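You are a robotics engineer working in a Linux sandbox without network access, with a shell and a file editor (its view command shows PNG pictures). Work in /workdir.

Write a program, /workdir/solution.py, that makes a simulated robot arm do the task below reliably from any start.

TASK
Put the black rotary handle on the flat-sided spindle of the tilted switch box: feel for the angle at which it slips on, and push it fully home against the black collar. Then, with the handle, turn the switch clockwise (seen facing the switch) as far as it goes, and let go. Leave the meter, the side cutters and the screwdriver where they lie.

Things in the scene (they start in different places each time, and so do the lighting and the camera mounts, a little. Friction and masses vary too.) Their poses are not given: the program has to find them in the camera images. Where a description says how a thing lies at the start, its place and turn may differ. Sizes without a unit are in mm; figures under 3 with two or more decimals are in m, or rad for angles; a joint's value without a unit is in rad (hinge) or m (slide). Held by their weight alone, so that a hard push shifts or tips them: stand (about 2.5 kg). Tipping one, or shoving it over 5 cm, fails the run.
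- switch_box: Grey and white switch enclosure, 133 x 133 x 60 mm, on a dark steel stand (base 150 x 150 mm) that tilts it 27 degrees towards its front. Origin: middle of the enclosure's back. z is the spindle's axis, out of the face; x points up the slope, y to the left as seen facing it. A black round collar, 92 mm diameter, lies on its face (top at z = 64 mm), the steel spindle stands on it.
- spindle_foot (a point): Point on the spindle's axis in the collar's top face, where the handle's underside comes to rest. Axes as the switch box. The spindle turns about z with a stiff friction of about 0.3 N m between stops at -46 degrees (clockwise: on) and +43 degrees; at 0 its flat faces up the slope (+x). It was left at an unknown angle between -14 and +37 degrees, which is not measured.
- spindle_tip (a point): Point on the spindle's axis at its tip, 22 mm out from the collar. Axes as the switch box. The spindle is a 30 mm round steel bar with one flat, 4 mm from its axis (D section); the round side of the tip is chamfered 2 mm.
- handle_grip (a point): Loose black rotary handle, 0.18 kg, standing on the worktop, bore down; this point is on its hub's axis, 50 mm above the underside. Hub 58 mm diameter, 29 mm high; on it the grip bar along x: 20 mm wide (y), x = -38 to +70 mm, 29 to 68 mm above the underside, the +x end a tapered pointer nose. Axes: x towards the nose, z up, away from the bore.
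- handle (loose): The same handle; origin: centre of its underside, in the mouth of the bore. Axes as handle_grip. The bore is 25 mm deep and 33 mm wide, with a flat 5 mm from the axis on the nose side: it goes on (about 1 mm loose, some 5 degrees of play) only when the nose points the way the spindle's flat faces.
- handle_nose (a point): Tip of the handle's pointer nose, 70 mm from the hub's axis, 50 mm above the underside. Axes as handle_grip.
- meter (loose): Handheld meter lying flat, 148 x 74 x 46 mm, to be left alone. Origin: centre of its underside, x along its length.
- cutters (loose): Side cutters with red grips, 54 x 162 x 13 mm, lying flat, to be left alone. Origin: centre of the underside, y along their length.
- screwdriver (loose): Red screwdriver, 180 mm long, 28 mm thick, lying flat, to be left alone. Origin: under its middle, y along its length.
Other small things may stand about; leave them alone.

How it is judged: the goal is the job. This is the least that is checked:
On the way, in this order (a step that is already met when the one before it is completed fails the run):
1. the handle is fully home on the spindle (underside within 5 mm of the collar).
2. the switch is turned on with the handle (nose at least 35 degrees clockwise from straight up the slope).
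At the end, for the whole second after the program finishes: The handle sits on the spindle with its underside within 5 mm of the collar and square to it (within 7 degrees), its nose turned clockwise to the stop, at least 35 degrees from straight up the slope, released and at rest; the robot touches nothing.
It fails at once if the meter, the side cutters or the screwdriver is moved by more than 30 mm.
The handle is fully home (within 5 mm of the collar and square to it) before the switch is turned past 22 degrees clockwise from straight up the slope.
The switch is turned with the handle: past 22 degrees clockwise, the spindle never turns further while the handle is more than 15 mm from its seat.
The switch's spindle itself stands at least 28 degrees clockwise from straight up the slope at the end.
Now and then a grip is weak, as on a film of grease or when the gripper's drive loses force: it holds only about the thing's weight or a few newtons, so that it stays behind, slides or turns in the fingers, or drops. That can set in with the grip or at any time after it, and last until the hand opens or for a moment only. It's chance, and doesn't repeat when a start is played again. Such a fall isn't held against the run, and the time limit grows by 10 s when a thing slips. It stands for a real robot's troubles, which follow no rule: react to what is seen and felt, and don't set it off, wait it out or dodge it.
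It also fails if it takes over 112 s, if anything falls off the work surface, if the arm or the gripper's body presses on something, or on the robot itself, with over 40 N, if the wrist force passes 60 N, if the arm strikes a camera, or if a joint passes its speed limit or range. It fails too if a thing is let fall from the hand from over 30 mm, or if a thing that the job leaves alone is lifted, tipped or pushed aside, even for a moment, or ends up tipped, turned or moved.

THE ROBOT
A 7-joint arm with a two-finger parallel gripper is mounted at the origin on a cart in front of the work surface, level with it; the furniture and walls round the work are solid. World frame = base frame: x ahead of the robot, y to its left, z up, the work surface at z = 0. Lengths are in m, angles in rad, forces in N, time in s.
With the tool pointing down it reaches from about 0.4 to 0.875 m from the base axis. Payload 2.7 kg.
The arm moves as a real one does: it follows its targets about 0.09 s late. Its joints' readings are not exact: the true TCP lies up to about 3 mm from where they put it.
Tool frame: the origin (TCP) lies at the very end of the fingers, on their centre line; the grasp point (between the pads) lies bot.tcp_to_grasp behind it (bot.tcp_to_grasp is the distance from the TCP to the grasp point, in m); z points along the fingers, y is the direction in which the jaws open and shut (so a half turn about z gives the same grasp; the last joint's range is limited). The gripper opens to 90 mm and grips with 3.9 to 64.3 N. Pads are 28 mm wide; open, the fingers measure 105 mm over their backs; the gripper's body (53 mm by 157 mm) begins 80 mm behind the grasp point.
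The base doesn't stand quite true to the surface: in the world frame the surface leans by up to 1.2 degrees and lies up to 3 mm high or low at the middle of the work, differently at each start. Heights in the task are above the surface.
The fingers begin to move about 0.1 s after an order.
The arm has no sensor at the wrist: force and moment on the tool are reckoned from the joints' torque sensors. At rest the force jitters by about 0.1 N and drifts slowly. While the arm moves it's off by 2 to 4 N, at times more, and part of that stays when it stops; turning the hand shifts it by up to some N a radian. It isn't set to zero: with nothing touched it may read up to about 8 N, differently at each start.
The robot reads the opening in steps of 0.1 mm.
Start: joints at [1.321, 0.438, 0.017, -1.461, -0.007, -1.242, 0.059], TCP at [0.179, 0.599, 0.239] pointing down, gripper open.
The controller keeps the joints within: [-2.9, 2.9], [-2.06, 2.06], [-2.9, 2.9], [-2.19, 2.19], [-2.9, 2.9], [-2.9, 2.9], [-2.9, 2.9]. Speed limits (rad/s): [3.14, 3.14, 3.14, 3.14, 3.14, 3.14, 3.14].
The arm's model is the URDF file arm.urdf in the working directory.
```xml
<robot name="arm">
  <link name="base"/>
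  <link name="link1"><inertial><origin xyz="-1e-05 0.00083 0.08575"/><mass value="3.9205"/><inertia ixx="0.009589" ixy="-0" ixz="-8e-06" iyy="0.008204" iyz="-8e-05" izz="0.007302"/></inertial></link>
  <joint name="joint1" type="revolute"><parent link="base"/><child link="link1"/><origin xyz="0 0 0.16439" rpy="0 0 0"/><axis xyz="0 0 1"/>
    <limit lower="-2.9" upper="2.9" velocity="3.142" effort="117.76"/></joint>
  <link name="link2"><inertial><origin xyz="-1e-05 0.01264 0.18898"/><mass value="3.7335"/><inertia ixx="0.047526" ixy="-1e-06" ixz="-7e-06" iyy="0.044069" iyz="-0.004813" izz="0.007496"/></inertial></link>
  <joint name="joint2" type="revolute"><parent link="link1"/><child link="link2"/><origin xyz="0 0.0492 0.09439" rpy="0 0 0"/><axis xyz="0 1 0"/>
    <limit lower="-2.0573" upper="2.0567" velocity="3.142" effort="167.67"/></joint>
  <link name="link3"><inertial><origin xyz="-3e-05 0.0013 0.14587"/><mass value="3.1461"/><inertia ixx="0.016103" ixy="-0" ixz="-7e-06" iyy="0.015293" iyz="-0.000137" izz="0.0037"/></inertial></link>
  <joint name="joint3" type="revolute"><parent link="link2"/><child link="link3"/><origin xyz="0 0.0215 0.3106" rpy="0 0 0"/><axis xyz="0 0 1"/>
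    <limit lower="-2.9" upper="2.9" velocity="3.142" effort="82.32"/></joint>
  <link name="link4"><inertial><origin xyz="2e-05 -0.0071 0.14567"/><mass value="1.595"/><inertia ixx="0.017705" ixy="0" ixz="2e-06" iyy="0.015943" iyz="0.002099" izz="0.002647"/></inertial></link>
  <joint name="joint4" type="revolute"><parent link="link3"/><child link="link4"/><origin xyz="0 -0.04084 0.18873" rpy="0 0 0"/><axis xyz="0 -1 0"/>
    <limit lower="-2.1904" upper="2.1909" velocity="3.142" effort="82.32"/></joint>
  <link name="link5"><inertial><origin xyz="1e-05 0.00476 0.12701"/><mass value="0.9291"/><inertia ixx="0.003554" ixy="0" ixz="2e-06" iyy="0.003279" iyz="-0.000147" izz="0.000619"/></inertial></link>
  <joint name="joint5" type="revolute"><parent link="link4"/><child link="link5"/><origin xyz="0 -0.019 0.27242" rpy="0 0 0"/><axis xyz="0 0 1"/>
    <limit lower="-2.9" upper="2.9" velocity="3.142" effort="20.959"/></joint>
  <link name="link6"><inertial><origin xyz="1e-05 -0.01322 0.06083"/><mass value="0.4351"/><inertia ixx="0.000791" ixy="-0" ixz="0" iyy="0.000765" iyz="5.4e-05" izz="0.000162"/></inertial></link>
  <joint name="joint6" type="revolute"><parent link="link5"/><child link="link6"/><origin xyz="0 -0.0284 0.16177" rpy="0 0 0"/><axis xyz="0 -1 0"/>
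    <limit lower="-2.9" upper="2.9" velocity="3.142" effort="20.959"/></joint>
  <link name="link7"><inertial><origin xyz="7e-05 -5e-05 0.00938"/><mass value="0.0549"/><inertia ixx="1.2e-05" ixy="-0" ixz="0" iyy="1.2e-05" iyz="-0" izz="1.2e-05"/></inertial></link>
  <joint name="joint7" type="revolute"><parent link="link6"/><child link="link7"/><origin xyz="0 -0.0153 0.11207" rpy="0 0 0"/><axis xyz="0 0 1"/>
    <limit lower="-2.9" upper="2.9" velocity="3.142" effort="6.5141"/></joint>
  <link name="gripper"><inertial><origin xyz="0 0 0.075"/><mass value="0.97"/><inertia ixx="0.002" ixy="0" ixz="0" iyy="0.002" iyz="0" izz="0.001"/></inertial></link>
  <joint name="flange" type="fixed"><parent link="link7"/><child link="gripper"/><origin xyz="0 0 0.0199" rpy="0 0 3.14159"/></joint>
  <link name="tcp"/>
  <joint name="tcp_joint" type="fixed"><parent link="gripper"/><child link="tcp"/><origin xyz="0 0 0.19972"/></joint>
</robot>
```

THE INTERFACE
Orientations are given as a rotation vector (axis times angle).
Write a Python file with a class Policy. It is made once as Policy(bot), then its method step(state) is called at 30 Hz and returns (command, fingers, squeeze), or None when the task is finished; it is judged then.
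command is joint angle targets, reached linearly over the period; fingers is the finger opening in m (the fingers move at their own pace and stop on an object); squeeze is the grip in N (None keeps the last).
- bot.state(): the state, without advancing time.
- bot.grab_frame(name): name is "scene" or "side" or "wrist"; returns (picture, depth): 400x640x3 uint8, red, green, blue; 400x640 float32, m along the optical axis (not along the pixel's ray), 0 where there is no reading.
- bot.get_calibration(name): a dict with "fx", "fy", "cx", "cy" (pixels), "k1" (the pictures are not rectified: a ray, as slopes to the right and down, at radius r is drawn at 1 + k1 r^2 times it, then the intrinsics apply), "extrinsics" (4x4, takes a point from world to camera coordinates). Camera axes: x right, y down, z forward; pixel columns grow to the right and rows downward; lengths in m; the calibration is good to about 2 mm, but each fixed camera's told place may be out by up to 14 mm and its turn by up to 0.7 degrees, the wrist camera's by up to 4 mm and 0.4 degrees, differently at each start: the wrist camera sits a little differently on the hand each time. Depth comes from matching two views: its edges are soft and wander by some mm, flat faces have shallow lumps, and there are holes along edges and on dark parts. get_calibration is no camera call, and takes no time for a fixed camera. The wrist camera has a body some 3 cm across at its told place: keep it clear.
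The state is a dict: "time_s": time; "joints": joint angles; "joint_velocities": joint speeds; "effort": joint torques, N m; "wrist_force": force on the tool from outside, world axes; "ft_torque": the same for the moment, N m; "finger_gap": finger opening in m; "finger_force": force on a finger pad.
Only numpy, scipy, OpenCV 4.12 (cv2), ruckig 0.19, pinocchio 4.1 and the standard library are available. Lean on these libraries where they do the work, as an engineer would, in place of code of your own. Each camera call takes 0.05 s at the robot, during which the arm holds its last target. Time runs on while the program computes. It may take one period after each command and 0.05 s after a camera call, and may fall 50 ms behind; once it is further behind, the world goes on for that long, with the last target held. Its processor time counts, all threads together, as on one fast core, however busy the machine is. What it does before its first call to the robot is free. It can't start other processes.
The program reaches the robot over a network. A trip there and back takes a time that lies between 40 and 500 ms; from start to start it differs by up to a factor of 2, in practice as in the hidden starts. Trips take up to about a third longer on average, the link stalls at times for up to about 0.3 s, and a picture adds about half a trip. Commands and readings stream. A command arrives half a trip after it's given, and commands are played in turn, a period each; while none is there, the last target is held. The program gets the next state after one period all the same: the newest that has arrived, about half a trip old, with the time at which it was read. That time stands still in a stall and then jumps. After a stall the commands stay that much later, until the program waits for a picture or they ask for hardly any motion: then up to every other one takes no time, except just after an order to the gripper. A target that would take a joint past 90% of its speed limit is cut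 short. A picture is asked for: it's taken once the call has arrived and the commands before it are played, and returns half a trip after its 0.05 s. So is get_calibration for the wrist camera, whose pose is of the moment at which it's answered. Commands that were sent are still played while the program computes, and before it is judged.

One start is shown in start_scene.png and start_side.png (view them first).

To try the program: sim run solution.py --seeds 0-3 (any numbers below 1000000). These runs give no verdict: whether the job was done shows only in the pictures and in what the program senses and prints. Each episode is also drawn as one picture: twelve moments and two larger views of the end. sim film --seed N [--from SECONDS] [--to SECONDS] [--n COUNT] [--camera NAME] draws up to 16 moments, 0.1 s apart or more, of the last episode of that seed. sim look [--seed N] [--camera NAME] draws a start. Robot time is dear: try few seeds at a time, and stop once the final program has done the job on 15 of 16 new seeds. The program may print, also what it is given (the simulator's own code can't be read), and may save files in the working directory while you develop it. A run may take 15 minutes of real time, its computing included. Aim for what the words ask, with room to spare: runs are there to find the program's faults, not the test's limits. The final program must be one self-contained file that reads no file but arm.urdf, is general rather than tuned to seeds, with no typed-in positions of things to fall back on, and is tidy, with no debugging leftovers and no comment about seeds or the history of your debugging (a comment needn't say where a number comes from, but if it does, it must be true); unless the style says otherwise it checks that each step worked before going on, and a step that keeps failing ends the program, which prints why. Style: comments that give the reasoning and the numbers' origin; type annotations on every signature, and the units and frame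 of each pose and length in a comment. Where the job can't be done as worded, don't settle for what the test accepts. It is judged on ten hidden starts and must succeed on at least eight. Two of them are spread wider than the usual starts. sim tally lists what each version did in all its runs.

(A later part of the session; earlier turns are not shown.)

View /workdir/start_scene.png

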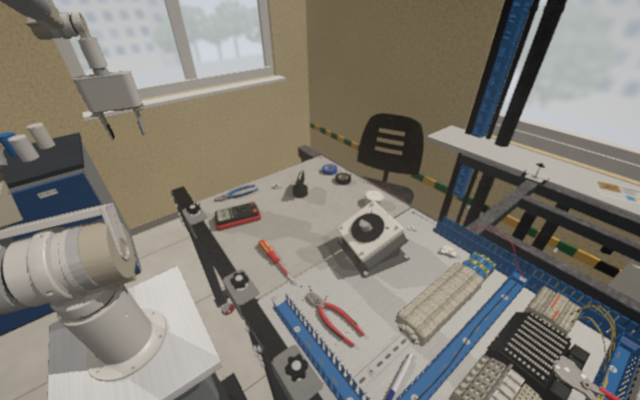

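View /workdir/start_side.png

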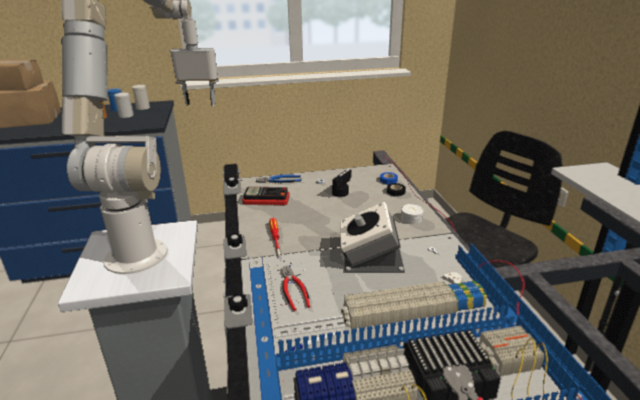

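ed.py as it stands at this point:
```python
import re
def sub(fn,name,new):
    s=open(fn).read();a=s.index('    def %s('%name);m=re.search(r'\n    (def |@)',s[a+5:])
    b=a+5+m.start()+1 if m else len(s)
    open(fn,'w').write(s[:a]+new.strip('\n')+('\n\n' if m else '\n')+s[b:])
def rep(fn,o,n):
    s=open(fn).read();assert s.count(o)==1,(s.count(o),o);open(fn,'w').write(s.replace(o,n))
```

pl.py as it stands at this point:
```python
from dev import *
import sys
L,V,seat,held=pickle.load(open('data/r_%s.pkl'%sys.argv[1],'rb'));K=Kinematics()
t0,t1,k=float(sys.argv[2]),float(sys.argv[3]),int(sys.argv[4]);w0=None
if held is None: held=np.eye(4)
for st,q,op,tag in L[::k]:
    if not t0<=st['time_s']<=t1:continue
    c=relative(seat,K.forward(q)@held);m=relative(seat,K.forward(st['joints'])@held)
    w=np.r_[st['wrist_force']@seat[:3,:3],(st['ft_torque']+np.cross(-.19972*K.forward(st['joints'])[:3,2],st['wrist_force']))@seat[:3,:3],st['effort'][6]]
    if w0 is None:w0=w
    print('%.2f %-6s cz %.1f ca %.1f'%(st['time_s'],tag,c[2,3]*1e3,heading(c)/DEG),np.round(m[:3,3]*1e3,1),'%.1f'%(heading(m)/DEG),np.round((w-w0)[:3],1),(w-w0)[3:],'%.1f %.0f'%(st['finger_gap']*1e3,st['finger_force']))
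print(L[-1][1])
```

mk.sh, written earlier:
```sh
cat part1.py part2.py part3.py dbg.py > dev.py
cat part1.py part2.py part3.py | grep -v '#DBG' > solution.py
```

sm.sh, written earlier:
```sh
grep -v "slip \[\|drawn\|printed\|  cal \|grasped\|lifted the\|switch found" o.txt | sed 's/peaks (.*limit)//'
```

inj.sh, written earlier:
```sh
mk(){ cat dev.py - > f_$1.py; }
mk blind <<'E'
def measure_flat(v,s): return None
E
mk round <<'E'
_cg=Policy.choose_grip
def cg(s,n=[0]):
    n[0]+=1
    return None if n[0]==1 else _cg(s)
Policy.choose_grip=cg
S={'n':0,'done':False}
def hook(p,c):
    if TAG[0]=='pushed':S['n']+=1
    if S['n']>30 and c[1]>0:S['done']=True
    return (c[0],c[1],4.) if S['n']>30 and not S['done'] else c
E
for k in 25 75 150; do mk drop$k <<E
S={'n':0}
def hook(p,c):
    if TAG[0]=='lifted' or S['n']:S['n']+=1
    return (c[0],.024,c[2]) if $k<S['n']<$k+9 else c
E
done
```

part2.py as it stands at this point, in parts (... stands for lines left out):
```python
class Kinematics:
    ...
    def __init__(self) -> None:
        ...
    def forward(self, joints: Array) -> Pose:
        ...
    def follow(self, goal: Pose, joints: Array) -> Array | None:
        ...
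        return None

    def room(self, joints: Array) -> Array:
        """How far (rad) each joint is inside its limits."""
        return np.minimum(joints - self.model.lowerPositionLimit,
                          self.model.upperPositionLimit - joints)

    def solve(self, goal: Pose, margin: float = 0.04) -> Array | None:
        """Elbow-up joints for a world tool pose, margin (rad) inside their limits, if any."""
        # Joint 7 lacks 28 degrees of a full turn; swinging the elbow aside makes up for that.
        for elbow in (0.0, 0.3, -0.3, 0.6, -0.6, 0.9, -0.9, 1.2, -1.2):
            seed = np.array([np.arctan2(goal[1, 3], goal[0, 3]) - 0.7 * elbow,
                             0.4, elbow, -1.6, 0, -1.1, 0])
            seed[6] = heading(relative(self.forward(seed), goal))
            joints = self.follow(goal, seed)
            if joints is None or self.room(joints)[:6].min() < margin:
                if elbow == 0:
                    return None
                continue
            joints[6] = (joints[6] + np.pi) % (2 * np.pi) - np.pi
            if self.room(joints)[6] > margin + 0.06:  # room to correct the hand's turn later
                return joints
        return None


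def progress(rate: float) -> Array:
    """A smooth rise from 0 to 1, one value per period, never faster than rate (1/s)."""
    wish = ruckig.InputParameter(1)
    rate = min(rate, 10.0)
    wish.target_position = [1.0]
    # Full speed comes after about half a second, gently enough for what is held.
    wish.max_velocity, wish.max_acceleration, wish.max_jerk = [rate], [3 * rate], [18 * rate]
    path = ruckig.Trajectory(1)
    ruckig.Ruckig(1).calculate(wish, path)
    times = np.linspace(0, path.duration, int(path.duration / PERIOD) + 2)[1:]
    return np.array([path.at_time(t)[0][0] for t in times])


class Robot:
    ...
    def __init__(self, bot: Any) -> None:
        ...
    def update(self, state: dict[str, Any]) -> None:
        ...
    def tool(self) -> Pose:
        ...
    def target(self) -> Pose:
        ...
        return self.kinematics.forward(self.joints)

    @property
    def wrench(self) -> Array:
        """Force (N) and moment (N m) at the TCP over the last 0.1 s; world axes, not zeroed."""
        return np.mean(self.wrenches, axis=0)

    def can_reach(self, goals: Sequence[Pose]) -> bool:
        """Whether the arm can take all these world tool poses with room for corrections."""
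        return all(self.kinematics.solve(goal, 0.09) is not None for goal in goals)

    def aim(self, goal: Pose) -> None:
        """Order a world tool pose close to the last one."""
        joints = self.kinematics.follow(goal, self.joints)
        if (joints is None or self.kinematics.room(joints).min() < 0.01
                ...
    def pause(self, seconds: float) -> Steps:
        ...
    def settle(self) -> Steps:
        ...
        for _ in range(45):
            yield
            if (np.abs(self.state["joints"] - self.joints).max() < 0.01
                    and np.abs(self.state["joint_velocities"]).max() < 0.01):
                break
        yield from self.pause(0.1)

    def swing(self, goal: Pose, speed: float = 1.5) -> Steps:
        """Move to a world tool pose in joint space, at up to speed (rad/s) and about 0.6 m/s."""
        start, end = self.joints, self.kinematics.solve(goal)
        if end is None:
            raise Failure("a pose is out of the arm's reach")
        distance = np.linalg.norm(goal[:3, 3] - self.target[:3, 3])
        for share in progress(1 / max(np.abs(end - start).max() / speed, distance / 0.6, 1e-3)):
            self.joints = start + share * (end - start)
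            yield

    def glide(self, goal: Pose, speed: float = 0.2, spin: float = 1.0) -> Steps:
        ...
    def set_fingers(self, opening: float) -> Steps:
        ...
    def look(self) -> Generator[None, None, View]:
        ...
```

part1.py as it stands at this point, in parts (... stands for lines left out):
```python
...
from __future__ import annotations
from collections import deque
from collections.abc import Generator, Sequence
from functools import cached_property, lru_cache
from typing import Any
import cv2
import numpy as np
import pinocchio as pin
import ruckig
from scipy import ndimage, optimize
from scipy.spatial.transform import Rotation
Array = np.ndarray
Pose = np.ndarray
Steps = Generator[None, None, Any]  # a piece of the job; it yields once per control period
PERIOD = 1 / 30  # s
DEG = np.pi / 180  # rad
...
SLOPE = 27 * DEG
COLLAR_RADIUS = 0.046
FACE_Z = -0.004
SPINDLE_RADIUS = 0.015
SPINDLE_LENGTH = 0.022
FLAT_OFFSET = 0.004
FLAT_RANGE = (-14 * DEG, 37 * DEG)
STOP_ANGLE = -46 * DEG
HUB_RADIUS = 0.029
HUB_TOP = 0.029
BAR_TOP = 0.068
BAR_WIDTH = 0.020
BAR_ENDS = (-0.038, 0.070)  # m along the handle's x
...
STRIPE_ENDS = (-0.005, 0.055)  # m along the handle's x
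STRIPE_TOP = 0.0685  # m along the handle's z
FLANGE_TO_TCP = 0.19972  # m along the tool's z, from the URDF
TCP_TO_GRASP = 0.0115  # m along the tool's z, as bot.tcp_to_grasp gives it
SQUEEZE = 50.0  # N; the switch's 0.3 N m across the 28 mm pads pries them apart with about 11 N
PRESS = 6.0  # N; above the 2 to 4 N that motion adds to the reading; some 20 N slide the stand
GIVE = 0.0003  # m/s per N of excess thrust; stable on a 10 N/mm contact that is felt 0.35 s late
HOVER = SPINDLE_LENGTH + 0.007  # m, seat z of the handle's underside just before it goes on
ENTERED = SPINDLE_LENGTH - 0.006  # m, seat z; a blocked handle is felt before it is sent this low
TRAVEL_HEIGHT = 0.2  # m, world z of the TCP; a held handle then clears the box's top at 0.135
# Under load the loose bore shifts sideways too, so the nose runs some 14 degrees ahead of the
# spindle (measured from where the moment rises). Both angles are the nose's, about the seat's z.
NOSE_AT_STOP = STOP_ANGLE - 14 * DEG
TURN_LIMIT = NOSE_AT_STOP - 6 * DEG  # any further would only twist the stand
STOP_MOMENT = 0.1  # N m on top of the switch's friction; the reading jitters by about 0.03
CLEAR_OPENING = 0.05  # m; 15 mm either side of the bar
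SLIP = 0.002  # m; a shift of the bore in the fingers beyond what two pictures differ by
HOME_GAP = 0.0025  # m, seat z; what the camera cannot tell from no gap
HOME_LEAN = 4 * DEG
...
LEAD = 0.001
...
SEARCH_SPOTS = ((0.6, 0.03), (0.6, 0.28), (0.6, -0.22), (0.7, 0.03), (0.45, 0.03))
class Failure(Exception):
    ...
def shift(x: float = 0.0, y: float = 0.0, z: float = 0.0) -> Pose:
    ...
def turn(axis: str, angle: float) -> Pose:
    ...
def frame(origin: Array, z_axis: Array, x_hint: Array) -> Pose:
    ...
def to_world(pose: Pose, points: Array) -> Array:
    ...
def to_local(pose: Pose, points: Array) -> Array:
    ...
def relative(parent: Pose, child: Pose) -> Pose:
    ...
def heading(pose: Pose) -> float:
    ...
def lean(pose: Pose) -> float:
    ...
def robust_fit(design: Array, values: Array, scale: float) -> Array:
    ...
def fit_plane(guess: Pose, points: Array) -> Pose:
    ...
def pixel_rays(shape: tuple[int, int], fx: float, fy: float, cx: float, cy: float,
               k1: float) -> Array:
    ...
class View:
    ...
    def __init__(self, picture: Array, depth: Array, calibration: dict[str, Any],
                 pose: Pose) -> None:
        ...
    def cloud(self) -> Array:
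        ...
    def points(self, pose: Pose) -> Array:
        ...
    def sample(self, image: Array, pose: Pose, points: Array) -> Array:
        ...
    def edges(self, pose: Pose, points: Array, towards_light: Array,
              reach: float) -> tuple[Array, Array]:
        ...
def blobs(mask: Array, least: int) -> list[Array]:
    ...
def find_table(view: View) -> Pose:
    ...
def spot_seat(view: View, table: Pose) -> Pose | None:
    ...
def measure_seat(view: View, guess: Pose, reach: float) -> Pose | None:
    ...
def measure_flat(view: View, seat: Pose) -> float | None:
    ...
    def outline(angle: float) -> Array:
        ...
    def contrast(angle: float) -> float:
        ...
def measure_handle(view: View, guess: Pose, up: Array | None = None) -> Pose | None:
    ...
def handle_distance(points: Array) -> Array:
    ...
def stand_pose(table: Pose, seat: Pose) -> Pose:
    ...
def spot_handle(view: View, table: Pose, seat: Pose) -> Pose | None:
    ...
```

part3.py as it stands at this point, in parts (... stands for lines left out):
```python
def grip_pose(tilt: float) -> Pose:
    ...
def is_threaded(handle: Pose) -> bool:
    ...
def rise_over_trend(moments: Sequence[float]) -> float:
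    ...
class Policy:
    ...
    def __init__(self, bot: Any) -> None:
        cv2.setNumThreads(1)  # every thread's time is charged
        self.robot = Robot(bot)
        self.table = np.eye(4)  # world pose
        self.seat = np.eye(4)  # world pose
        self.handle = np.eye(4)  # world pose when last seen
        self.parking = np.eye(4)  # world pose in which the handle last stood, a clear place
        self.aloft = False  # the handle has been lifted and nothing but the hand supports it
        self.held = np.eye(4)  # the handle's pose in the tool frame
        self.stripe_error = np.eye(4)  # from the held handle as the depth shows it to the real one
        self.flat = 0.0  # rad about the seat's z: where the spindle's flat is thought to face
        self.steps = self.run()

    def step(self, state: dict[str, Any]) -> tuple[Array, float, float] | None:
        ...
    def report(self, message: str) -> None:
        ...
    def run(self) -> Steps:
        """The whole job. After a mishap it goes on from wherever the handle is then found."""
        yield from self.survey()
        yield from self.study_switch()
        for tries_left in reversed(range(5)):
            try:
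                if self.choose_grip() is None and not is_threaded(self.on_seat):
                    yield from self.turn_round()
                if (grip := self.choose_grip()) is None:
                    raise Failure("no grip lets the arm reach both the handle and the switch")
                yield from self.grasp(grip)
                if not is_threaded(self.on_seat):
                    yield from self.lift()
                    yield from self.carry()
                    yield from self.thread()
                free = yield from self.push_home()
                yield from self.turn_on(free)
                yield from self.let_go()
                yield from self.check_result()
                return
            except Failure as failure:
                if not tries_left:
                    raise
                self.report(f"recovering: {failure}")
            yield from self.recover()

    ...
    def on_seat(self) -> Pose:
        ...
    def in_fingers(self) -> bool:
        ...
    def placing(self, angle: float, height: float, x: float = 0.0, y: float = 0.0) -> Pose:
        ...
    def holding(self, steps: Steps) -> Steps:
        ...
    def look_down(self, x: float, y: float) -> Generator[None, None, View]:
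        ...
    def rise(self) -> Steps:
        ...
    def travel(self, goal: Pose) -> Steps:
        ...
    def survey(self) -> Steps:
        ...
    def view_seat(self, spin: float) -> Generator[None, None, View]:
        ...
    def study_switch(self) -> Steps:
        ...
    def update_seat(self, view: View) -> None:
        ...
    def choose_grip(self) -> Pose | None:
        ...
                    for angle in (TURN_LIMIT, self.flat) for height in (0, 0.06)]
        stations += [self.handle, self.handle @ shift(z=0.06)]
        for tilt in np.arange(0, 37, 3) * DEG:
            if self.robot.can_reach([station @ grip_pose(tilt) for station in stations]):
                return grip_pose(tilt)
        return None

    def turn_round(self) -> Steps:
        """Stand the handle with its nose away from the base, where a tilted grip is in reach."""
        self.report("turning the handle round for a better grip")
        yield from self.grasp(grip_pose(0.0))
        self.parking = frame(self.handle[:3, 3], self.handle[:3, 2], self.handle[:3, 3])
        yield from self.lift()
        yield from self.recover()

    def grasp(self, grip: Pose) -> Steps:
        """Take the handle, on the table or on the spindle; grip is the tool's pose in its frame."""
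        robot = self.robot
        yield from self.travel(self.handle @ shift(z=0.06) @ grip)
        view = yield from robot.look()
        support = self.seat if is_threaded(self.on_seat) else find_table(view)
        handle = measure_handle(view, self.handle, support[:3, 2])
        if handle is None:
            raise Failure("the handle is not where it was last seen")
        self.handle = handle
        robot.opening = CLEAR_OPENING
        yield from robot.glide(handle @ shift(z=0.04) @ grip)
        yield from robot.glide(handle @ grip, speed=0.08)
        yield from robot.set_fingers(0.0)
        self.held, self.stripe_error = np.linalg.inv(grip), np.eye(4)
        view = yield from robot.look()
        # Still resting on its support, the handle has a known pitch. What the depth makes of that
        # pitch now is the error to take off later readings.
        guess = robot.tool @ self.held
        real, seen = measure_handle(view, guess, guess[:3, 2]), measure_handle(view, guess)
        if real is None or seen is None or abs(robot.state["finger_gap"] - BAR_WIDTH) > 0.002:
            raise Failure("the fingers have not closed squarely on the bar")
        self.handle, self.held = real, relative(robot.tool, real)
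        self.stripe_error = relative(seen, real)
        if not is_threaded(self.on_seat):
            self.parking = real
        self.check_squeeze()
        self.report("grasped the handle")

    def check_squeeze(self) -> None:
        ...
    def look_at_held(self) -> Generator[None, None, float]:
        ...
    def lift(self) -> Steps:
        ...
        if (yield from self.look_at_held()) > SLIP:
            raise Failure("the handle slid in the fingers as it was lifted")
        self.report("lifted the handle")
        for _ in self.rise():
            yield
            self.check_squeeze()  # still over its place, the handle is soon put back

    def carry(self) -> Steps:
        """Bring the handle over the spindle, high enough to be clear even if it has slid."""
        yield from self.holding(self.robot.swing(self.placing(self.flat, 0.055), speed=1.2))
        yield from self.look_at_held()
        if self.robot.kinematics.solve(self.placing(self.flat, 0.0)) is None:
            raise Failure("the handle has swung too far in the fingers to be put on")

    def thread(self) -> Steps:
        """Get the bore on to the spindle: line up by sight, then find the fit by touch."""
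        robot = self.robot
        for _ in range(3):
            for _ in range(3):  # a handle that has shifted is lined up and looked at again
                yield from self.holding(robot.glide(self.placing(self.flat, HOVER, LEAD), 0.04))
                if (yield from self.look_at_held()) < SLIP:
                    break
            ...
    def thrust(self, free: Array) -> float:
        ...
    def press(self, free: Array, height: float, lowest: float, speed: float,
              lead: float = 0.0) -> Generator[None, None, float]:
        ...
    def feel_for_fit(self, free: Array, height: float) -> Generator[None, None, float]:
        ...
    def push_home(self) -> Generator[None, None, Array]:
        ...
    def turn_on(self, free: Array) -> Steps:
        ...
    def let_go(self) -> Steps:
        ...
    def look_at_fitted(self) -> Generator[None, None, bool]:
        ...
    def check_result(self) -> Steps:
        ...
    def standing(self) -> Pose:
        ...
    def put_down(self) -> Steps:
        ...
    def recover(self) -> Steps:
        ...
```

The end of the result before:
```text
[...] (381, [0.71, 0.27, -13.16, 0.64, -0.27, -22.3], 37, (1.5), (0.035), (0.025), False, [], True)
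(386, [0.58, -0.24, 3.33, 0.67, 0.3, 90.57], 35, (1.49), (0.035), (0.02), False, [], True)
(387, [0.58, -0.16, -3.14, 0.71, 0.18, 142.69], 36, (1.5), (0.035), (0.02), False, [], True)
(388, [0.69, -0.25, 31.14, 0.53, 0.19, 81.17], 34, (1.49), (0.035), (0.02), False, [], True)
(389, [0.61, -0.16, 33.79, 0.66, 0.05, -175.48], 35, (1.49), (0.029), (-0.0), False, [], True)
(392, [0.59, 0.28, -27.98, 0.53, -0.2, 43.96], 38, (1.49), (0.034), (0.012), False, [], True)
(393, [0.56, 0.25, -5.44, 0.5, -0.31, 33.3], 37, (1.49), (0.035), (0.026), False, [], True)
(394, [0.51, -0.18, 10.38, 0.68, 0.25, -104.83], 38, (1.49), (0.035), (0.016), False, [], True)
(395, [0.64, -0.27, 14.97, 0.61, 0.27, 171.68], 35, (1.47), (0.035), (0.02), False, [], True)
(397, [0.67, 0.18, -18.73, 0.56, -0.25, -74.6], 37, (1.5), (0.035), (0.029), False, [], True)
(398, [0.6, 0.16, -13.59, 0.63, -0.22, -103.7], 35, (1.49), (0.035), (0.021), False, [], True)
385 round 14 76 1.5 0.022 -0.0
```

```bash
cd /workdir; python3 - <<'E'
from ed import *
P='part3.py';Q='part2.py'
rep(Q,'''    def solve(self, goal: Pose, margin: float = 0.04) -> Array | None:
        """Elbow-up joints for a world tool pose, margin (rad) inside their limits, if any."""
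        # Joint 7 lacks 28 degrees of a full turn; swinging the elbow aside makes up for that.
        for elbow in (0.0, 0.3, -0.3, 0.6, -0.6, 0.9, -0.9, 1.2, -1.2):
            seed = np.array([np.arctan2(goal[1, 3], goal[0, 3]) - 0.7 * elbow,
                             0.4, elbow, -1.6, 0, -1.1, 0])
''','''    def solve(self, goal: Pose, elbow: float = 0.0, margin: float = 0.04) -> Array | None:
        """Elbow-up joints for a world tool pose, margin (rad) inside their limits, if any.

        Joint 3, which swings the elbow aside, is at elbow (rad) if that will do.
        """
        # Joint 7 lacks 28 degrees of a full turn; swinging the elbow further makes up for that.
        for extra in (0.0, 0.3, -0.3, 0.6, -0.6, 0.9, -0.9, 1.2, -1.2):
            seed = np.array([np.arctan2(goal[1, 3], goal[0, 3]) - 0.7 * (elbow + extra),
                             0.4, elbow + extra, -1.6, 0, -1.1, 0])
''')
rep(Q,"if elbow == 0:","if extra == 0:")
rep(Q,'''    def can_reach(self, goals: Sequence[Pose]) -> bool:
        """Whether the arm can take all these world tool poses with room for corrections."""
        return all(self.kinematics.solve(goal, 0.09)''','''    def can_reach(self, goals: Sequence[Pose], elbow: float = 0.0) -> bool:
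        """Whether these world tool poses leave room for corrections, joint 3 at elbow (rad)."""
        return all(self.kinematics.solve(goal, elbow, 0.09)''')
rep(Q,'''    def swing(self, goal: Pose, speed: float = 1.5) -> Steps:
        """Move to a world tool pose in joint space, at up to speed (rad/s) and about 0.6 m/s."""
        start, end = self.joints, self.kinematics.solve(goal)''','''    def swing(self, goal: Pose, elbow: float = 0.0, speed: float = 1.5) -> Steps:
        """Move to a world tool pose in joint space, at up to speed (rad/s) and about 0.6 m/s.

        Joint 3 ends at elbow (rad).
        """
        start, end = self.joints, self.kinematics.solve(goal, elbow)''')
rep('part1.py',"TRAVEL_HEIGHT = 0.2  # m, world z of the TCP; a held handle then clears the box's top at 0.135","TRAVEL_HEIGHT = 0.22  # m, world z of the TCP; a held handle then clears the box's top at 0.135")
rep(P,'''                if self.choose_grip() is None and not is_threaded(self.on_seat):
                    yield from self.turn_round()
                if (grip := self.choose_grip()) is None:
                    raise Failure("no grip lets the arm reach both the handle and the switch")
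                yield from self.grasp(grip)
''','''                yield from self.grasp()
''')
sub(P,'choose_grip','''
    def choose_grip(self) -> tuple[Pose, float]:
        """A grip (tool pose in the handle frame) and joint 3 at the switch (rad) that reach it all.

        Along the spindle's axis, the wrist may come closer to the base than the elbow can fold.
        A tilted grip takes the wrist further out, and swinging the elbow aside gains some more.
        """
        at_switch = [self.seat @ turn("z", angle) @ shift(z=height)
                     for angle in np.linspace(TURN_LIMIT, self.flat, 3) for height in (0, APPROACH)]
        at_handle = [] if is_threaded(self.on_seat) else [self.handle, self.handle @ shift(z=0.06)]
        for tilts in (range(0, 19, 3), range(21, 37, 3)):  # degrees; a steep tilt is a last resort
            for elbow in (0.0, -0.4, -0.8):
                for grip in (grip_pose(tilt * DEG) for tilt in tilts):
                    if (self.robot.can_reach([pose @ grip for pose in at_switch], elbow)
                            and self.robot.can_reach([pose @ grip for pose in at_handle])):
                        print('  grip', round(180-lean(grip)/DEG), elbow) #DBG
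                        return grip, elbow
        raise Failure("no grip lets the arm reach both the handle and the switch")
''')
s=open(P).read();a=s.index("    def turn_round");b=s.index("    def grasp");open(P,'w').write(s[:a]+s[b:])
rep(P,'''    def grasp(self, grip: Pose) -> Steps:
        """Take the handle, on the table or on the spindle; grip is the tool's pose in its frame."""
        robot = self.robot
        yield from self.travel(self.handle @ shift(z=0.06) @ grip)
''','''    def grasp(self) -> Steps:
        """Take the handle by its bar, where it stands on the table or sits on the spindle."""
        robot = self.robot
        threaded = is_threaded(self.on_seat)
        grip, self.elbow = self.choose_grip()
        yield from self.travel(self.handle @ shift(z=0.06) @ grip, self.elbow if threaded else None)
''')
rep(P,"support = self.seat if is_threaded(self.on_seat) else","support = self.seat if threaded else")
rep(P,'''        if not is_threaded(self.on_seat):
            self.parking''','''        if not threaded:
            self.parking''')
sub(P,'travel','''
    def travel(self, goal: Pose, elbow: float | None = None) -> Steps:
        """Go to a world tool pose: straight if it is about under the hand, else over the work.

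        If elbow (rad) is given, joint 3 has to end there.
        """
        robot = self.robot
        if (np.hypot(*(goal - robot.target)[:2, 3]) > 0.04
                or np.linalg.norm(pin.log3(relative(robot.target, goal)[:3, :3])) > 5 * DEG
                or (elbow is not None and abs(robot.joints[2] - elbow) > 0.01)):
            yield from self.rise()
            yield from robot.swing(shift(z=max(TRAVEL_HEIGHT - goal[2, 3], 0)) @ goal, elbow or 0.0)
        yield from robot.glide(goal)
''')
sub(P,'carry','''
    def carry(self) -> Steps:
        """Bring the handle over the spindle, high enough to be clear even if it has slid."""
        robot = self.robot
        yield from self.holding(robot.swing(self.placing(self.flat, APPROACH), self.elbow, 1.2))
        yield from self.holding(robot.glide(self.placing(self.flat, 0.055), speed=0.12))
        yield from self.look_at_held()
        if robot.kinematics.solve(self.placing(self.flat, 0.0), self.elbow) is None:
            raise Failure("the handle has swung too far in the fingers to be put on")
''')
rep(P,"        self.steps = self.run()","        self.elbow = 0.0  # rad, joint 3 while working at the switch\n        self.steps = self.run()")
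rep('part1.py',"HOVER = ","APPROACH = 0.11  # m, seat z of the handle's underside as it swings in over the box's top corner\nHOVER = ")
E
sh mk.sh; sed -i 's/x\[5\]<.03/x[5]<.02/' mock.py; OMP_NUM_THREADS=1 OPENBLAS_NUM_THREADS=1 python3 mock.py | sed 's/np.float64//g' | tail -40
```

```text
(31, [0.51, 0.22, -32.22, 0.61, -0.23, -161.56], 53, (1.5), (0.035), (0.042), False, ['[ 33.7 s] recovering: the arm cannot follow the path'], False)
(106, [0.5, 0.08, -25.28, 0.6, -0.31, -62.78], 14, (1.5), (0.087), 1, False, ['[  8.1 s] recovering: no grip lets the arm reach both the handle and the switch'], False)
(144, [0.5, -0.12, -29.94, 0.5, 0.12, 158.93], 13, (1.5), (0.087), 1, False, ['[  7.6 s] recovering: no grip lets the arm reach both the handle and the switch'], False)
(215, [0.5, 0.3, -29.56, 0.72, -0.18, -16.16], 62, (1.5), (0.035), (0.044), False, ['[ 33.8 s] recovering: the arm cannot follow the path'], False)
(235, [0.51, 0.07, -10.41, 0.5, -0.29, 121.2], 13, (1.5), (0.087), 1, False, ['[  7.7 s] recovering: no grip lets the arm reach both the handle and the switch'], False)
(240, [0.49, 0.11, -30.44, 0.59, -0.18, -93.79], 14, (1.49), (0.087), 1, False, ['[  8.2 s] recovering: no grip lets the arm reach both the handle and the switch'], False)
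394 round 0 62 1.5 0.029 0.022
```

```bash
cd /workdir; python3 - <<'E'
from ed import *
P='part3.py';Q='part2.py'
s=open(Q).read();a=s.index("    def solve(");b=s.index("def progress(")
open(Q,'w').write(s[:a]+'''    def solve(self, goal: Pose, elbow: float | None = None, margin: float = 0.04) -> Array | None:
        """Elbow-up joints for a world tool pose, margin (rad) inside their limits, if any.

        Joint 3, which swings the elbow aside, is at elbow (rad) if that is given. Otherwise it is
        zero, unless it has to make up for the 28 degrees that joint 7 lacks of a full turn.
        """
        for aside in (0.0, 0.3, -0.3, 0.6, -0.6, 0.9, -0.9) if elbow is None else (elbow,):
            seed = np.array([np.arctan2(goal[1, 3], goal[0, 3]) - 0.7 * aside,
                             0.4, aside, -1.6, 0, -1.1, 0])  # about the start's posture
            seed[6] = heading(relative(self.forward(seed), goal))
            joints = self.follow(goal, seed)
            if joints is None or self.room(joints)[:6].min() < margin:
                if aside == 0:  # joint 7 is not the trouble
                    return None
                continue
            joints[6] = (joints[6] + np.pi) % (2 * np.pi) - np.pi
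            if self.room(joints)[6] > margin + 0.06:  # room to correct the hand's turn later
                return joints
        return None


'''+s[b:])
rep(Q,'''goals: Sequence[Pose], elbow: float = 0.0) -> bool:
        """Whether these world tool poses leave room for corrections, joint 3 at elbow (rad)."""''','''goals: Sequence[Pose], elbow: float | None = None) -> bool:
        """Whether these world tool poses leave room for corrections; elbow (rad) as in solve."""''')
rep(Q,"goal: Pose, elbow: float = 0.0, speed","goal: Pose, elbow: float | None = None, speed")
rep(Q,"Joint 3 ends at elbow (rad).","If elbow (rad) is given, joint 3 ends there.")
rep(P,"elbow or 0.0)","elbow)")
rep(P,"(0.0, -0.4, -0.8)","(0.0, -0.4, -0.8, 0.4, -1.2)")
E
sh mk.sh; OMP_NUM_THREADS=1 OPENBLAS_NUM_THREADS=1 python3 mock.py | sed 's/np.float64//g' | tail -20
sh inj.sh; sed 's/for elbow in (0.0, -0.4, -0.8, 0.4, -1.2)/for elbow in (-0.8,)/' dev.py > f_elbow.py
(sim run f_elbow.py --seeds 5; sim run f_elbow.py --seeds 11; sim run f_blind.py --seeds 17; sim run dev.py --seeds 24-31) > o.txt; sh sm.sh
```

```text
(144, [0.5, -0.12, -29.94, 0.5, 0.12, 158.93], 13, (1.5), (0.087), 1, False, ['[  7.6 s] recovering: no grip lets the arm reach both the handle and the switch'], False)
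(240, [0.49, 0.11, -30.44, 0.59, -0.18, -93.79], 39, (1.5), (0.035), (0.017), False, [], True)
399 round 0 42 1.5 0.029 0.017
seed 5: ran (46.91 s, 0.2 s of it while the program computed)
  : {'wrist_N': 21.0, 'joint_speed': 0.48}
      seat/handle [545.  155.1 105.5   1.  -26.7  -6.4] [ 574.8 -182.8   -4.9    0.6   -0.7   64.5]
      grip 0 -0.8
    [ 30.7 s] slipped on at 38 degrees
    [ 34.3 s] pushed home
    [ 41.6 s] felt the stop with the nose at -63 degrees
      seat moved [-0.41  0.5   0.98] -3.0  final [ -0.7  -0.7  -0.6   0.    0.3 -55.3]
    [ 45.4 s] done: the handle is -0.6 mm from the collar, 0.3 degrees off square, its nose at -55 degrees
    log 9974
1 run
seed 11: ran (45.24 s, 0.15 s of it while the program computed)
  : {'wrist_N': 17.03, 'joint_speed': 0.47}
      seat/handle [ 547.3 -145.1  103.8   -0.8  -27.4  -17.6] [600.1 146.3  -5.4  -0.4   0.7  69.3]
      grip 3 -0.8
    [ 29.5 s] slipped on at 18 degrees
    [ 32.8 s] pushed home
    [ 40.0 s] turned beyond the switch's travel without feeling a distinct stop
      seat moved [-0.61  0.14  0.45] -3.9  final [ -0.8  -1.   -0.2   0.    0.1 -55.2]
    [ 43.8 s] done: the handle is -0.2 mm from the collar, 0.1 degrees off square, its nose at -55 degrees
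    log 0473
1 run
seed 17: ran (91.16 s, 0.2 s of it while the program computed)
  : {'wrist_N': 19.88, 'joint_speed': 0.47}
      seat/handle [ 623.5 -183.7  104.4    0.7  -26.9   -6.3] [678.2 150.    3.5  -0.1   0.6 -99.9]
      grip 0 0.0
    [ 30.5 s] touched the spindle's tip, feeling for the fit
    [ 45.3 s] touched the spindle's tip, feeling for the fit
    [ 75.4 s] slipped on at 0 degrees
    [ 79.8 s] pushed home
    [ 85.6 s] felt the stop with the nose at -62 degrees
      seat moved [-0.69  0.52  0.44] -0.6  final [ -0.1  -1.1  -0.    0.    0.2 -57.4]
    [ 89.6 s] done: the handle is -0.0 mm from the collar, 0.2 degrees off square, its nose at -57 degrees
    log 0026
1 run
seed 24: ran (48.65 s, 0.15 s of it while the program computed)
  : {'wrist_N': 25.99, 'joint_speed': 0.48}
      seat/handle [593.  180.2 107.    1.1 -27.7   5.5] [ 604.4 -183.1   -4.9   -0.9   -0.8  110.6]
      grip 6 0.0
    [ 31.8 s] slipped on at 29 degrees
    [ 35.2 s] pushed home
    [ 41.8 s] felt the stop with the nose at -61 degrees
      seat moved [ 0.6   0.85 -0.43] -1.1  final [ -0.1  -1.3  -0.1   0.    0.1 -56.2]
    [ 47.2 s] done: the handle is -0.1 mm from the collar, 0.1 degrees off square, its nose at -56 degrees
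    log 8120
seed 25: ran (48.01 s, 0.16 s of it while the program computed)
  : {'wrist_N': 14.23, 'joint_speed': 0.48}
      seat/handle [ 555.  -194.8  104.8   -0.3  -26.    -2.9] [ 611.9  170.9   -2.5   -0.7   -0.7 -126. ]
      grip 0 0.0
    [ 33.0 s] slipped on at -3 degrees
    [ 36.2 s] pushed home
    [ 42.7 s] felt the stop with the nose at -65 degrees
      seat moved [-0.53 -0.02  0.24] -3.9  final [ -0.6  -0.8   0.2   0.    0.5 -54.9]
    [ 46.5 s] done: the handle is 0.2 mm from the collar, 0.5 degrees off square, its nose at -55 degrees
    log 6941
seed 26: ran (47.79 s, 0.18 s of it while the program computed)
  : {'wrist_N': 15.53, 'joint_speed': 0.47}
      seat/handle [ 582.  -176.7  105.    -0.2  -26.4    9.1] [ 567.7  243.    -2.4   -0.4   -0.5 -116.8]
      grip 0 0.0
    [ 33.4 s] slipped on at -5 degrees
    [ 37.0 s] pushed home
    [ 42.1 s] felt the stop with the nose at -60 degrees
      seat moved [-0.02  0.76  0.07] -0.4  final [ -0.4  -0.8  -0.1   0.    0.3 -57. ]
    [ 46.3 s] done: the handle is -0.1 mm from the collar, 0.3 degrees off square, its nose at -57 degrees
    log 7648
seed 27: ran (44.58 s, 0.15 s of it while the program computed)
  : {'wrist_N': 21.55, 'joint_speed': 0.48}
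      seat/handle [625.7 206.9 105.5   0.5 -27.6  -6.2] [510.8 -51.5  -2.7   0.7  -0.1 -52.7]
      grip 0 0.0
    [ 29.3 s] slipped on at 35 degrees
    [ 32.4 s] pushed home
    [ 39.0 s] felt the stop with the nose at -61 degrees
      seat moved [1.46 0.98 0.46] -0.7  final [ -0.   -0.8   0.2   0.    0.5 -56.5]
    [ 43.1 s] done: the handle is 0.2 mm from the collar, 0.5 degrees off square, its nose at -56 degrees
    log 8297
seed 28: ran (47.49 s, 0.15 s of it while the program computed)
  : {'wrist_N': 14.68, 'joint_speed': 0.47}
      seat/handle [ 625.8 -104.8  107.2    0.1  -27.7  -15. ] [621.1 162.1   1.6   0.3  -0.6 -34.5]
      grip 0 0.0
    [ 31.6 s] slipped on at 26 degrees
    [ 35.2 s] pushed home
    [ 41.9 s] felt the stop with the nose at -62 degrees
      seat moved [-1.29  0.56  0.7 ] -2.9  final [ -0.5  -0.7  -0.    0.    0.6 -55.7]
    [ 46.0 s] done: the handle is -0.0 mm from the collar, 0.6 degrees off square, its nose at -56 degrees
    log 4754
seed 29: ran (45.88 s, 0.14 s of it while the program computed)
  : {'wrist_N': 6.04, 'joint_speed': 0.48}
      seat/handle [ 541.2 -145.5  110.1   -1.2  -27.    -5.4] [506.5  67.5   0.4  -0.7  -0.8 -56.7]
      grip 9 0.0
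    [ 31.3 s] slipped on at -1 degrees
    [ 34.6 s] pushed home
    [ 40.5 s] felt the stop with the nose at -63 degrees
      seat moved [-0.68 -0.46 -0.72] -3.1  final [ -1.1  -0.7   0.2   0.    0.5 -53.8]
    [ 44.4 s] done: the handle is 0.2 mm from the collar, 0.5 degrees off square, its nose at -54 degrees
    log 9009
seed 30: ran (44.78 s, 0.15 s of it while the program computed)
  : {'wrist_N': 17.04, 'joint_speed': 0.47}
      seat/handle [ 558.7 -155.9  104.    -0.5  -27.8    3.2] [563.5 307.5  -4.4  -0.4   0.8 127.3]
      grip 3 0.0
    [ 30.5 s] slipped on at 16 degrees
    [ 33.9 s] pushed home
    [ 39.4 s] felt the stop with the nose at -59 degrees
      seat moved [ 0.16  1.73 -0.04] -1.8  final [ -0.3  -1.1  -0.1   0.    0.2 -54.1]
    [ 43.3 s] done: the handle is -0.1 mm from the collar, 0.2 degrees off square, its nose at -54 degrees
    log 4812
seed 31: ran (45.34 s, 0.13 s of it while the program computed)
  : {'wrist_N': 19.26, 'joint_speed': 0.47}
      seat/handle [602.2 107.2 105.9   0.  -27.8  -0. ] [ 648.9 -184.5    1.4   -0.7   -0.4   57.5]
      grip 6 0.0
    [ 30.4 s] slipped on at 1 degrees
    [ 33.7 s] pushed home
    [ 39.7 s] felt the stop with the nose at -62 degrees
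      seat moved [ 0.29  2.05 -0.11] -1.1  final [  0.1  -1.1  -0.2  -0.   -0.1 -58.2]
    [ 43.9 s] done: the handle is -0.2 mm from the collar, 0.1 degrees off square, its nose at -58 degrees
    log 8057
8 run
```

```bash
cd /workdir; awk '/^seed 17: ran/{p=1} /log /{p=0} p' o.txt | cut -c1-150 | tail -17; python3 pl.py 0026 29 76 18
```

```text
      slip [ 0.   0.1 -0.   0.  -0.  -0.1] [ -4.6 336.2 -97.4 -26.9  -2.6 -95.4]
    [ 19.0 s] lifted the handle
      seat moved [-0.54  0.17  0.08] 0.1  slip [-0.4  0.   0.1  0.   0.3  0.1] [-0.5 -0.8 54.9 -0.1  0.3 11.5]
      seat moved [ 0.14  0.06 -0.04] -0.0  slip [ 0.1 -0.  -0.1  0.  -0.1 -0. ] [ 1.   0.4 28.9  0.1 -0.1 11.6]
      seat moved [-0.05  0.06 -0.05] 0.0  slip [ 0.  -0.1  0.1  0.   0.   0.1] [ 1.7  0.1 19.5 -0.   0.  11.6]
    [ 30.5 s] touched the spindle's tip, feeling for the fit
      seat moved [ 1.43  0.54 -0.73] -0.2  slip [ 0.3  0.  -0.   0.  -0.2 -0.1] [ 1.8  1.  14.8  0.  -0.6  5.7]
      seat moved [-9.63  4.14  4.83] 2.3  slip [-0.2  0.1 -0.1  0.   0.1  0. ] [10.3 -4.4 24.6 -1.2  0.1  3.2]
      seat moved [-0.13 -0.67  0.13] -0.2  slip [-0.1 -0.1  0.1  0.   0.1  0.1] [ 0.3 -0.2 19.8  0.1  0.3  5.8]
    [ 45.3 s] touched the spindle's tip, feeling for the fit
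      seat moved [ 0.32 -0.3  -0.27] 0.4  slip [ 0.4  0.1 -0.   0.  -0.3 -0.2] [ 1.6 -0.5  4.6 -0.4 -0.6 -0.5]
    [ 75.4 s] slipped on at 0 degrees
      seat moved [-1.79  0.35  0.96] 0.3  slip [-0.  -0.2  0.1  0.   0.1  0.1] [ 1.6 -0.2 -0.  -0.2 -0.1 -0.7]
    [ 79.8 s] pushed home
    [ 85.6 s] felt the stop with the nose at -62 degrees
      seat moved [-0.69  0.52  0.44] -0.6  final [ -0.1  -1.1  -0.    0.    0.2 -57.4]
    [ 89.6 s] done: the handle is -0.0 mm from the collar, 0.2 degrees off square, its nose at -57 degrees
29.26 thread cz 14.7 ca 9.5 [11.9 -4.4 15.9] 9.6 [0. 0. 0.] [0. 0. 0. 0.] 19.8 50
29.86 thread cz 13.2 ca 9.5 [12.3 -4.6 14.4] 9.5 [-2.  -0.2 13.7] [0.26 0.06 0.02 0.04] 19.8 50
30.82 touched cz 13.9 ca 12.7 [12.4 -4.5 14.3] 9.8 [-2.7 -0.9 14.3] [0.37 0.19 0.05 0.  ] 19.8 50
31.41 touched cz 15.3 ca 18.7 [12.8 -4.7 14.3] 15.5 [-1.8 -1.5 16.3] [ 0.44 -0.29 -0.24 -0.27] 19.8 50
32.02 touched cz 17.1 ca 14.0 [13.6 -4.6 14.4] 17.2 [-3.7 -0.3 12.8] [ 0.45 -0.38 -0.23  0.47] 19.8 50
32.62 touched cz 17.7 ca 8.0 [13.7 -3.9 14.3] 11.4 [-3.8 -2.1  6.8] [ 0.82 -0.17 -0.06  0.62] 19.8 50
33.22 touched cz 17.2 ca 3.7 [12.3 -3.9 15.7] 5.1 [ 0.5 -1.4 -1.7] [0.86 0.08 0.11 0.81] 19.8 50
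33.82 touched cz 15.8 ca 3.7 [12.8 -4.8 17. ] 3.6 [ 0.3 -1.6 -1.5] [ 0.85 -0.01  0.08  0.55] 19.8 50
34.42 touched cz 14.4 ca 3.7 [14.3 -5.3 17.1] 3.7 [-0.  -1.3 -0.9] [ 0.68 -0.2  -0.03 -0.05] 19.8 50
35.01 touched cz 13.3 ca 3.7 [13.6 -5.2 14.1] 3.8 [-0.6 -0.9  4. ] [0.59 0.04 0.06 0.04] 19.8 50
35.62 touched cz 12.8 ca 0.4 [14.2 -4.  13.1] 1.2 [-4.6 -3.8  0. ] [0.48 0.17 0.04 0.68] 19.8 50
36.22 touched cz 12.0 ca 0.4 [13.6 -3.6 12.4] 0.4 [ 2.7 -3.1  2.3] [ 0.46 -0.16  0.    0.58] 19.8 50
36.82 touched cz 11.2 ca 0.4 [13.3 -3.4 12.3] 0.3 [ 6.4 -3.7  2.1] [ 0.42 -0.34  0.    0.17] 19.8 50
37.42 touched cz 10.7 ca 0.7 [13.3 -3.3 12.2] 0.3 [ 6.7 -3.5  2.6] [ 0.46 -0.33 -0.02 -0.  ] 19.8 50
38.02 touched cz 10.3 ca 3.4 [13.4 -3.  12.1] 2.7 [ 5.9 -6.   2.7] [ 0.2  -0.43 -0.17 -0.22] 19.8 50
38.62 touched cz 5.9 ca 3.4 [13.6 -3.2  9.6] 3.5 [ 6.3 -3.1 17.1] [-0.22 -0.38 -0.32 -0.38] 19.8 50
39.58 touched cz 10.5 ca 3.4 [13.6 -3.4  8.8] 3.5 [ 6.  -2.7 18.2] [-0.36 -0.48 -0.4  -0.44] 19.8 50
40.17 touched cz 21.0 ca 3.4 [ 5.1  0.9 14. ] 3.4 [ -0.6  -0.6 -11.1] [0.31 0.41 0.12 0.77] 19.8 50
40.77 touched cz 23.1 ca 3.3 [13.  -6.3 23.2] 3.2 [-1.4  0.6 -0.7] [-0.15 -0.78 -0.36  0.28] 19.8 50
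41.73 touched cz 23.1 ca 3.4 [12.9 -4.2 23.4] 3.3 [-1.2  0.  -0.6] [ 0.09 -0.6  -0.28  0.38] 19.8 50
42.33 touched cz 23.8 ca 5.5 [12.  -0.6 23.5] 4.8 [ 0.1  0.2 -0.3] [ 0.07 -0.09 -0.02 -0.02] 19.8 50
42.93 thread cz 23.7 ca 5.6 [ 3.6 -0.3 24. ] 5.6 [ 1.2  0.3 -0.5] [-0.02  0.4   0.23  0.2 ] 19.8 50
43.53 thread cz 21.3 ca 5.6 [ 3.5 -0.1 23.9] 5.6 [ 1.1 -0.2 -0.6] [0.14 0.34 0.22 0.16] 19.8 50
44.13 thread cz 18.9 ca 5.6 [ 2.9 -0.6 20.6] 5.5 [ 0.5 -0.3  0.9] [0.   0.21 0.17 0.1 ] 19.8 50
44.73 thread cz 17.7 ca 5.6 [ 2.8 -0.8 18.8] 5.5 [-1.  -0.2 15.6] [0.2  0.18 0.18 0.12] 19.8 50
45.70 touched cz 18.9 ca 9.3 [ 4.  -0.8 18.6] 6.2 [-2.9  0.3  9. ] [ 0.1   0.1   0.08 -0.02] 19.8 50
46.29 touched cz 19.5 ca 15.3 [ 4.8 -1.1 18.6] 12.1 [-0.3 -1.4  8.6] [ 0.09  0.1   0.09 -0.  ] 19.8 50
46.90 touched cz 20.1 ca 9.3 [ 4.8 -1.  18.6] 12.2 [-1.2  0.2  9.5] [-0.07  0.21  0.14  0.76] 19.8 50
47.50 touched cz 21.2 ca 3.3 [ 3.5 -0.7 18.3] 6.5 [ 2.6  1.  15.1] [0.41 0.4  0.35 0.94] 19.8 50
48.09 touched cz 22.9 ca -2.7 [ 2.7 -0.3 18.3] 0.3 [ 2.3  1.6 14.8] [0.7  0.66 0.49 1.1 ] 19.8 50
48.70 touched cz 23.1 ca -3.1 [ 2.8  0.7 22.1] -4.0 [ 1.6 -1.6 -1.8] [0.91 0.39 0.35 0.27] 19.8 50
49.30 touched cz 21.8 ca -3.1 [ 2.2  1.2 22.9] -2.9 [ 1.4 -1.7 -1.5] [0.92 0.33 0.35 0.32] 19.8 50
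49.90 touched cz 20.5 ca -3.1 [ 2.3  1.6 22.8] -3.0 [ 1.5 -1.4 -1.4] [0.81 0.34 0.34 0.23] 19.8 50
50.50 touched cz 19.4 ca -3.1 [ 1.4  1.1 19.8] -3.0 [ 1.5 -0.9 -0.2] [0.39 0.43 0.33 0.26] 19.8 50
51.09 touched cz 18.7 ca -1.4 [ 1.4  0.9 19.1] -3.1 [1.2 0.8 6.2] [0.6  0.35 0.33 0.26] 19.8 50
51.70 touched cz 19.5 ca 4.6 [ 2.3 -1.8 18.7] 1.2 [-2.1  3.  10.3] [ 0.01  0.    0.03 -0.08] 19.8 50
52.30 touched cz 19.9 ca 10.6 [ 3.7 -1.7 18.7] 7.2 [ 0.2 -2.1  5.8] [ 0.09 -0.48 -0.17 -0.23] 19.8 50
52.90 touched cz 20.1 ca 16.6 [ 3.8 -1.  18.9] 13.8 [ 0.1 -1.8  3. ] [ 0.32 -0.19 -0.03 -0.08] 19.8 50
53.49 touched cz 19.0 ca 17.3 [ 4.1 -0.3 19.2] 17.0 [-0.2 -0.3 -1.6] [ 0.46 -0.04  0.01 -0.02] 19.8 50
54.10 touched cz 17.7 ca 17.3 [ 5.2  0.6 19.1] 17.3 [-0.5 -0.3 -1.1] [ 0.37 -0.09 -0.   -0.05] 19.8 50
54.70 touched cz 17.0 ca 19.3 [ 6.3 -0.  18.2] 17.3 [0.5 1.6 9.9] [ 0.15 -0.01 -0.01 -0.04] 19.8 50
55.30 touched cz 18.0 ca 25.3 [ 6.9  0.2 18.1] 22.6 [-2.6  0.9 13.9] [ 0.29 -0.11 -0.22 -0.34] 19.8 50
55.90 touched cz 19.6 ca 31.3 [ 7.2  0.2 18.2] 28.2 [-3.4  0.5 13. ] [ 0.25 -0.24 -0.3  -0.4 ] 19.8 50
56.49 touched cz 21.1 ca 37.3 [ 7.1  0.3 18.4] 34.2 [-0.8 -0.  10.4] [ 0.22 -0.12 -0.25 -0.32] 19.8 50
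57.10 touched cz 21.8 ca 36.3 [ 6.9  0.1 18.6] 39.6 [-0.2 -0.6  5.2] [ 0.06 -0.18 -0.24  0.4 ] 19.8 50
57.70 touched cz 21.1 ca 34.3 [ 3.5  1.6 21.8] 34.3 [ 0.6  0.1 -0.8] [0.11 0.51 0.11 0.73] 19.8 50
58.30 touched cz 19.9 ca 34.3 [ 3.7  1.4 21.5] 34.3 [-0.2  0.8 -0.4] [-0.2   0.18 -0.01  0.2 ] 19.8 50
58.89 touched cz 18.9 ca 34.3 [ 4.   2.1 20.6] 34.3 [-0.   0.8  0. ] [-0.31  0.22  0.03 -0.05] 19.8 50
59.49 touched cz 18.1 ca 32.6 [ 3.   2.1 18.7] 34.2 [-0.2  1.7  5.8] [-0.52  0.27  0.09  0.04] 19.8 50
60.10 touched cz 19.1 ca 26.6 [ 3.   2.4 18.5] 30.3 [-1.8  0.8 13.5] [-0.09  0.29  0.09  0.7 ] 19.8 50
60.70 touched cz 20.3 ca 20.6 [ 3.2  2.2 18.6] 23.5 [-1.1  1.6  8.6] [0.3  0.   0.02 0.61] 19.8 50
61.29 touched cz 20.9 ca 14.6 [ 3.   2.4 18.5] 18.2 [-0.8  0.5 10.4] [ 0.07 -0.23 -0.03  0.62] 19.8 50
61.90 touched cz 21.6 ca 8.6 [ 2.7  2.3 18.7] 11.7 [-1.1 -0.   5.1] [ 0.01 -0.3  -0.02  0.59] 19.8 50
62.50 touched cz 20.7 ca 7.6 [ 3.9  1.2 20.7] 7.5 [-0.8  0.1 -2. ] [ 0.35 -0.41 -0.13  0.47] 19.8 50
63.10 touched cz 19.3 ca 7.6 [ 4.4  1.  21.1] 7.5 [-0.8  0.3 -2.4] [ 0.33 -0.43 -0.12 -0.19] 19.8 50
63.69 touched cz 18.0 ca 7.6 [ 5.6  1.1 20.5] 7.7 [-0.5 -0.1 -1.5] [ 0.35 -0.38 -0.12 -0.19] 19.8 50
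64.30 touched cz 17.7 ca 4.3 [ 3.8  1.3 18.3] 7.5 [-1.6 -0.4 10.9] [ 0.2  -0.14  0.01  0.63] 19.8 50
64.90 touched cz 19.3 ca -1.7 [ 3.4  1.5 18.1] 2.0 [-1.1  2.4 15.1] [0.42 0.21 0.25 0.89] 19.8 50
65.50 touched cz 20.7 ca -7.7 [ 3.1  1.6 18.2] -4.8 [ 0.4  0.2 11.6] [0.63 0.08 0.22 0.81] 19.8 50
66.10 touched cz 21.9 ca -13.7 [ 2.8  1.5 18.1] -10.0 [ 2.4  0.9 12.6] [ 0.97 -0.08  0.27  0.87] 19.8 50
66.70 touched cz 23.3 ca -14.7 [ 2.3  1.  18.4] -16.7 [ 3.2  1.1 13.1] [0.23 0.2  0.24 0.85] 19.8 50
67.30 touched cz 22.9 ca -12.1 [ 1.9  1.9 22.5] -11.9 [ 0.9 -1.  -1.5] [0.64 0.03 0.16 0.12] 19.8 50
67.90 touched cz 21.7 ca -12.1 [ 1.4 -0.6 23.1] -12.0 [ 1.  -0.1 -1.2] [0.21 0.08 0.1  0.06] 19.8 50
68.50 touched cz 20.5 ca -12.1 [ 1.7 -0.6 22.6] -12.1 [ 1.  -0.5 -0.9] [0.31 0.03 0.06 0.  ] 19.8 50
69.10 touched cz 19.5 ca -12.1 [ 0.6 -0.9 19.9] -12.1 [ 1.2 -0.4  0.1] [0.09 0.29 0.12 0.11] 19.8 50
69.70 touched cz 18.5 ca -12.1 [ 0.5 -1.  18.9] -12.1 [ 1.1 -0.6  0.5] [0.12 0.28 0.13 0.09] 19.8 50
70.30 touched cz 18.5 ca -7.7 [ 1.2 -1.2 18.5] -10.9 [-3.  -0.9 10.7] [ 0.24  0.07  0.02 -0.06] 19.8 50
70.90 touched cz 18.1 ca -5.1 [ 5.7 -1.8 18.2] -5.5 [ 0.2 -0.6 -1.2] [ 0.46 -0.15  0.07 -0.01] 19.8 50
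71.50 touched cz 16.9 ca -5.1 [ 5.9 -0.3 18. ] -5.1 [ 0.  -1.3 -1.3] [ 0.72 -0.24  0.06  0.01] 19.8 50
72.10 touched cz 15.7 ca -5.1 [ 5.3 -0.2 16.5] -5.0 [ 2.4 -1.  -0.3] [ 0.59 -0.05  0.14  0.06] 19.8 50
72.70 touched cz 14.9 ca -5.0 [ 5.4 -0.7 15.3] -5.0 [ 2.1 -0.9  0.1] [ 0.37 -0.12  0.03  0.02] 19.8 50
73.30 touched cz 14.9 ca -0.1 [ 6.  -0.3 14.9] -2.5 [ 1.8 -1.1 -0.2] [ 0.26 -0.08  0.06  0.01] 19.8 50
73.90 touched cz 8.9 ca -0.1 [ 6.  -0.2 14.2] 0.1 [ 8.2 -0.5  2.8] [ 0.07 -0.09  0.13  0.05] 19.8 50
74.50 touched cz 1.7 ca -0.1 [ 5.1 -1.1  7.2] -0.1 [10.2  0.8  4.4] [-0.16 -0.37 -0.03 -0.09] 19.8 50
75.47 slipped cz 3.0 ca -0.2 [ 4.  -1.5  3.2] -0.2 [10.7  0.8  5. ] [-0.14 -0.37 -0.06 -0.14] 19.8 50
[-0.35  0.2  -0.   -2.    0.32 -0.52  0.47]
```

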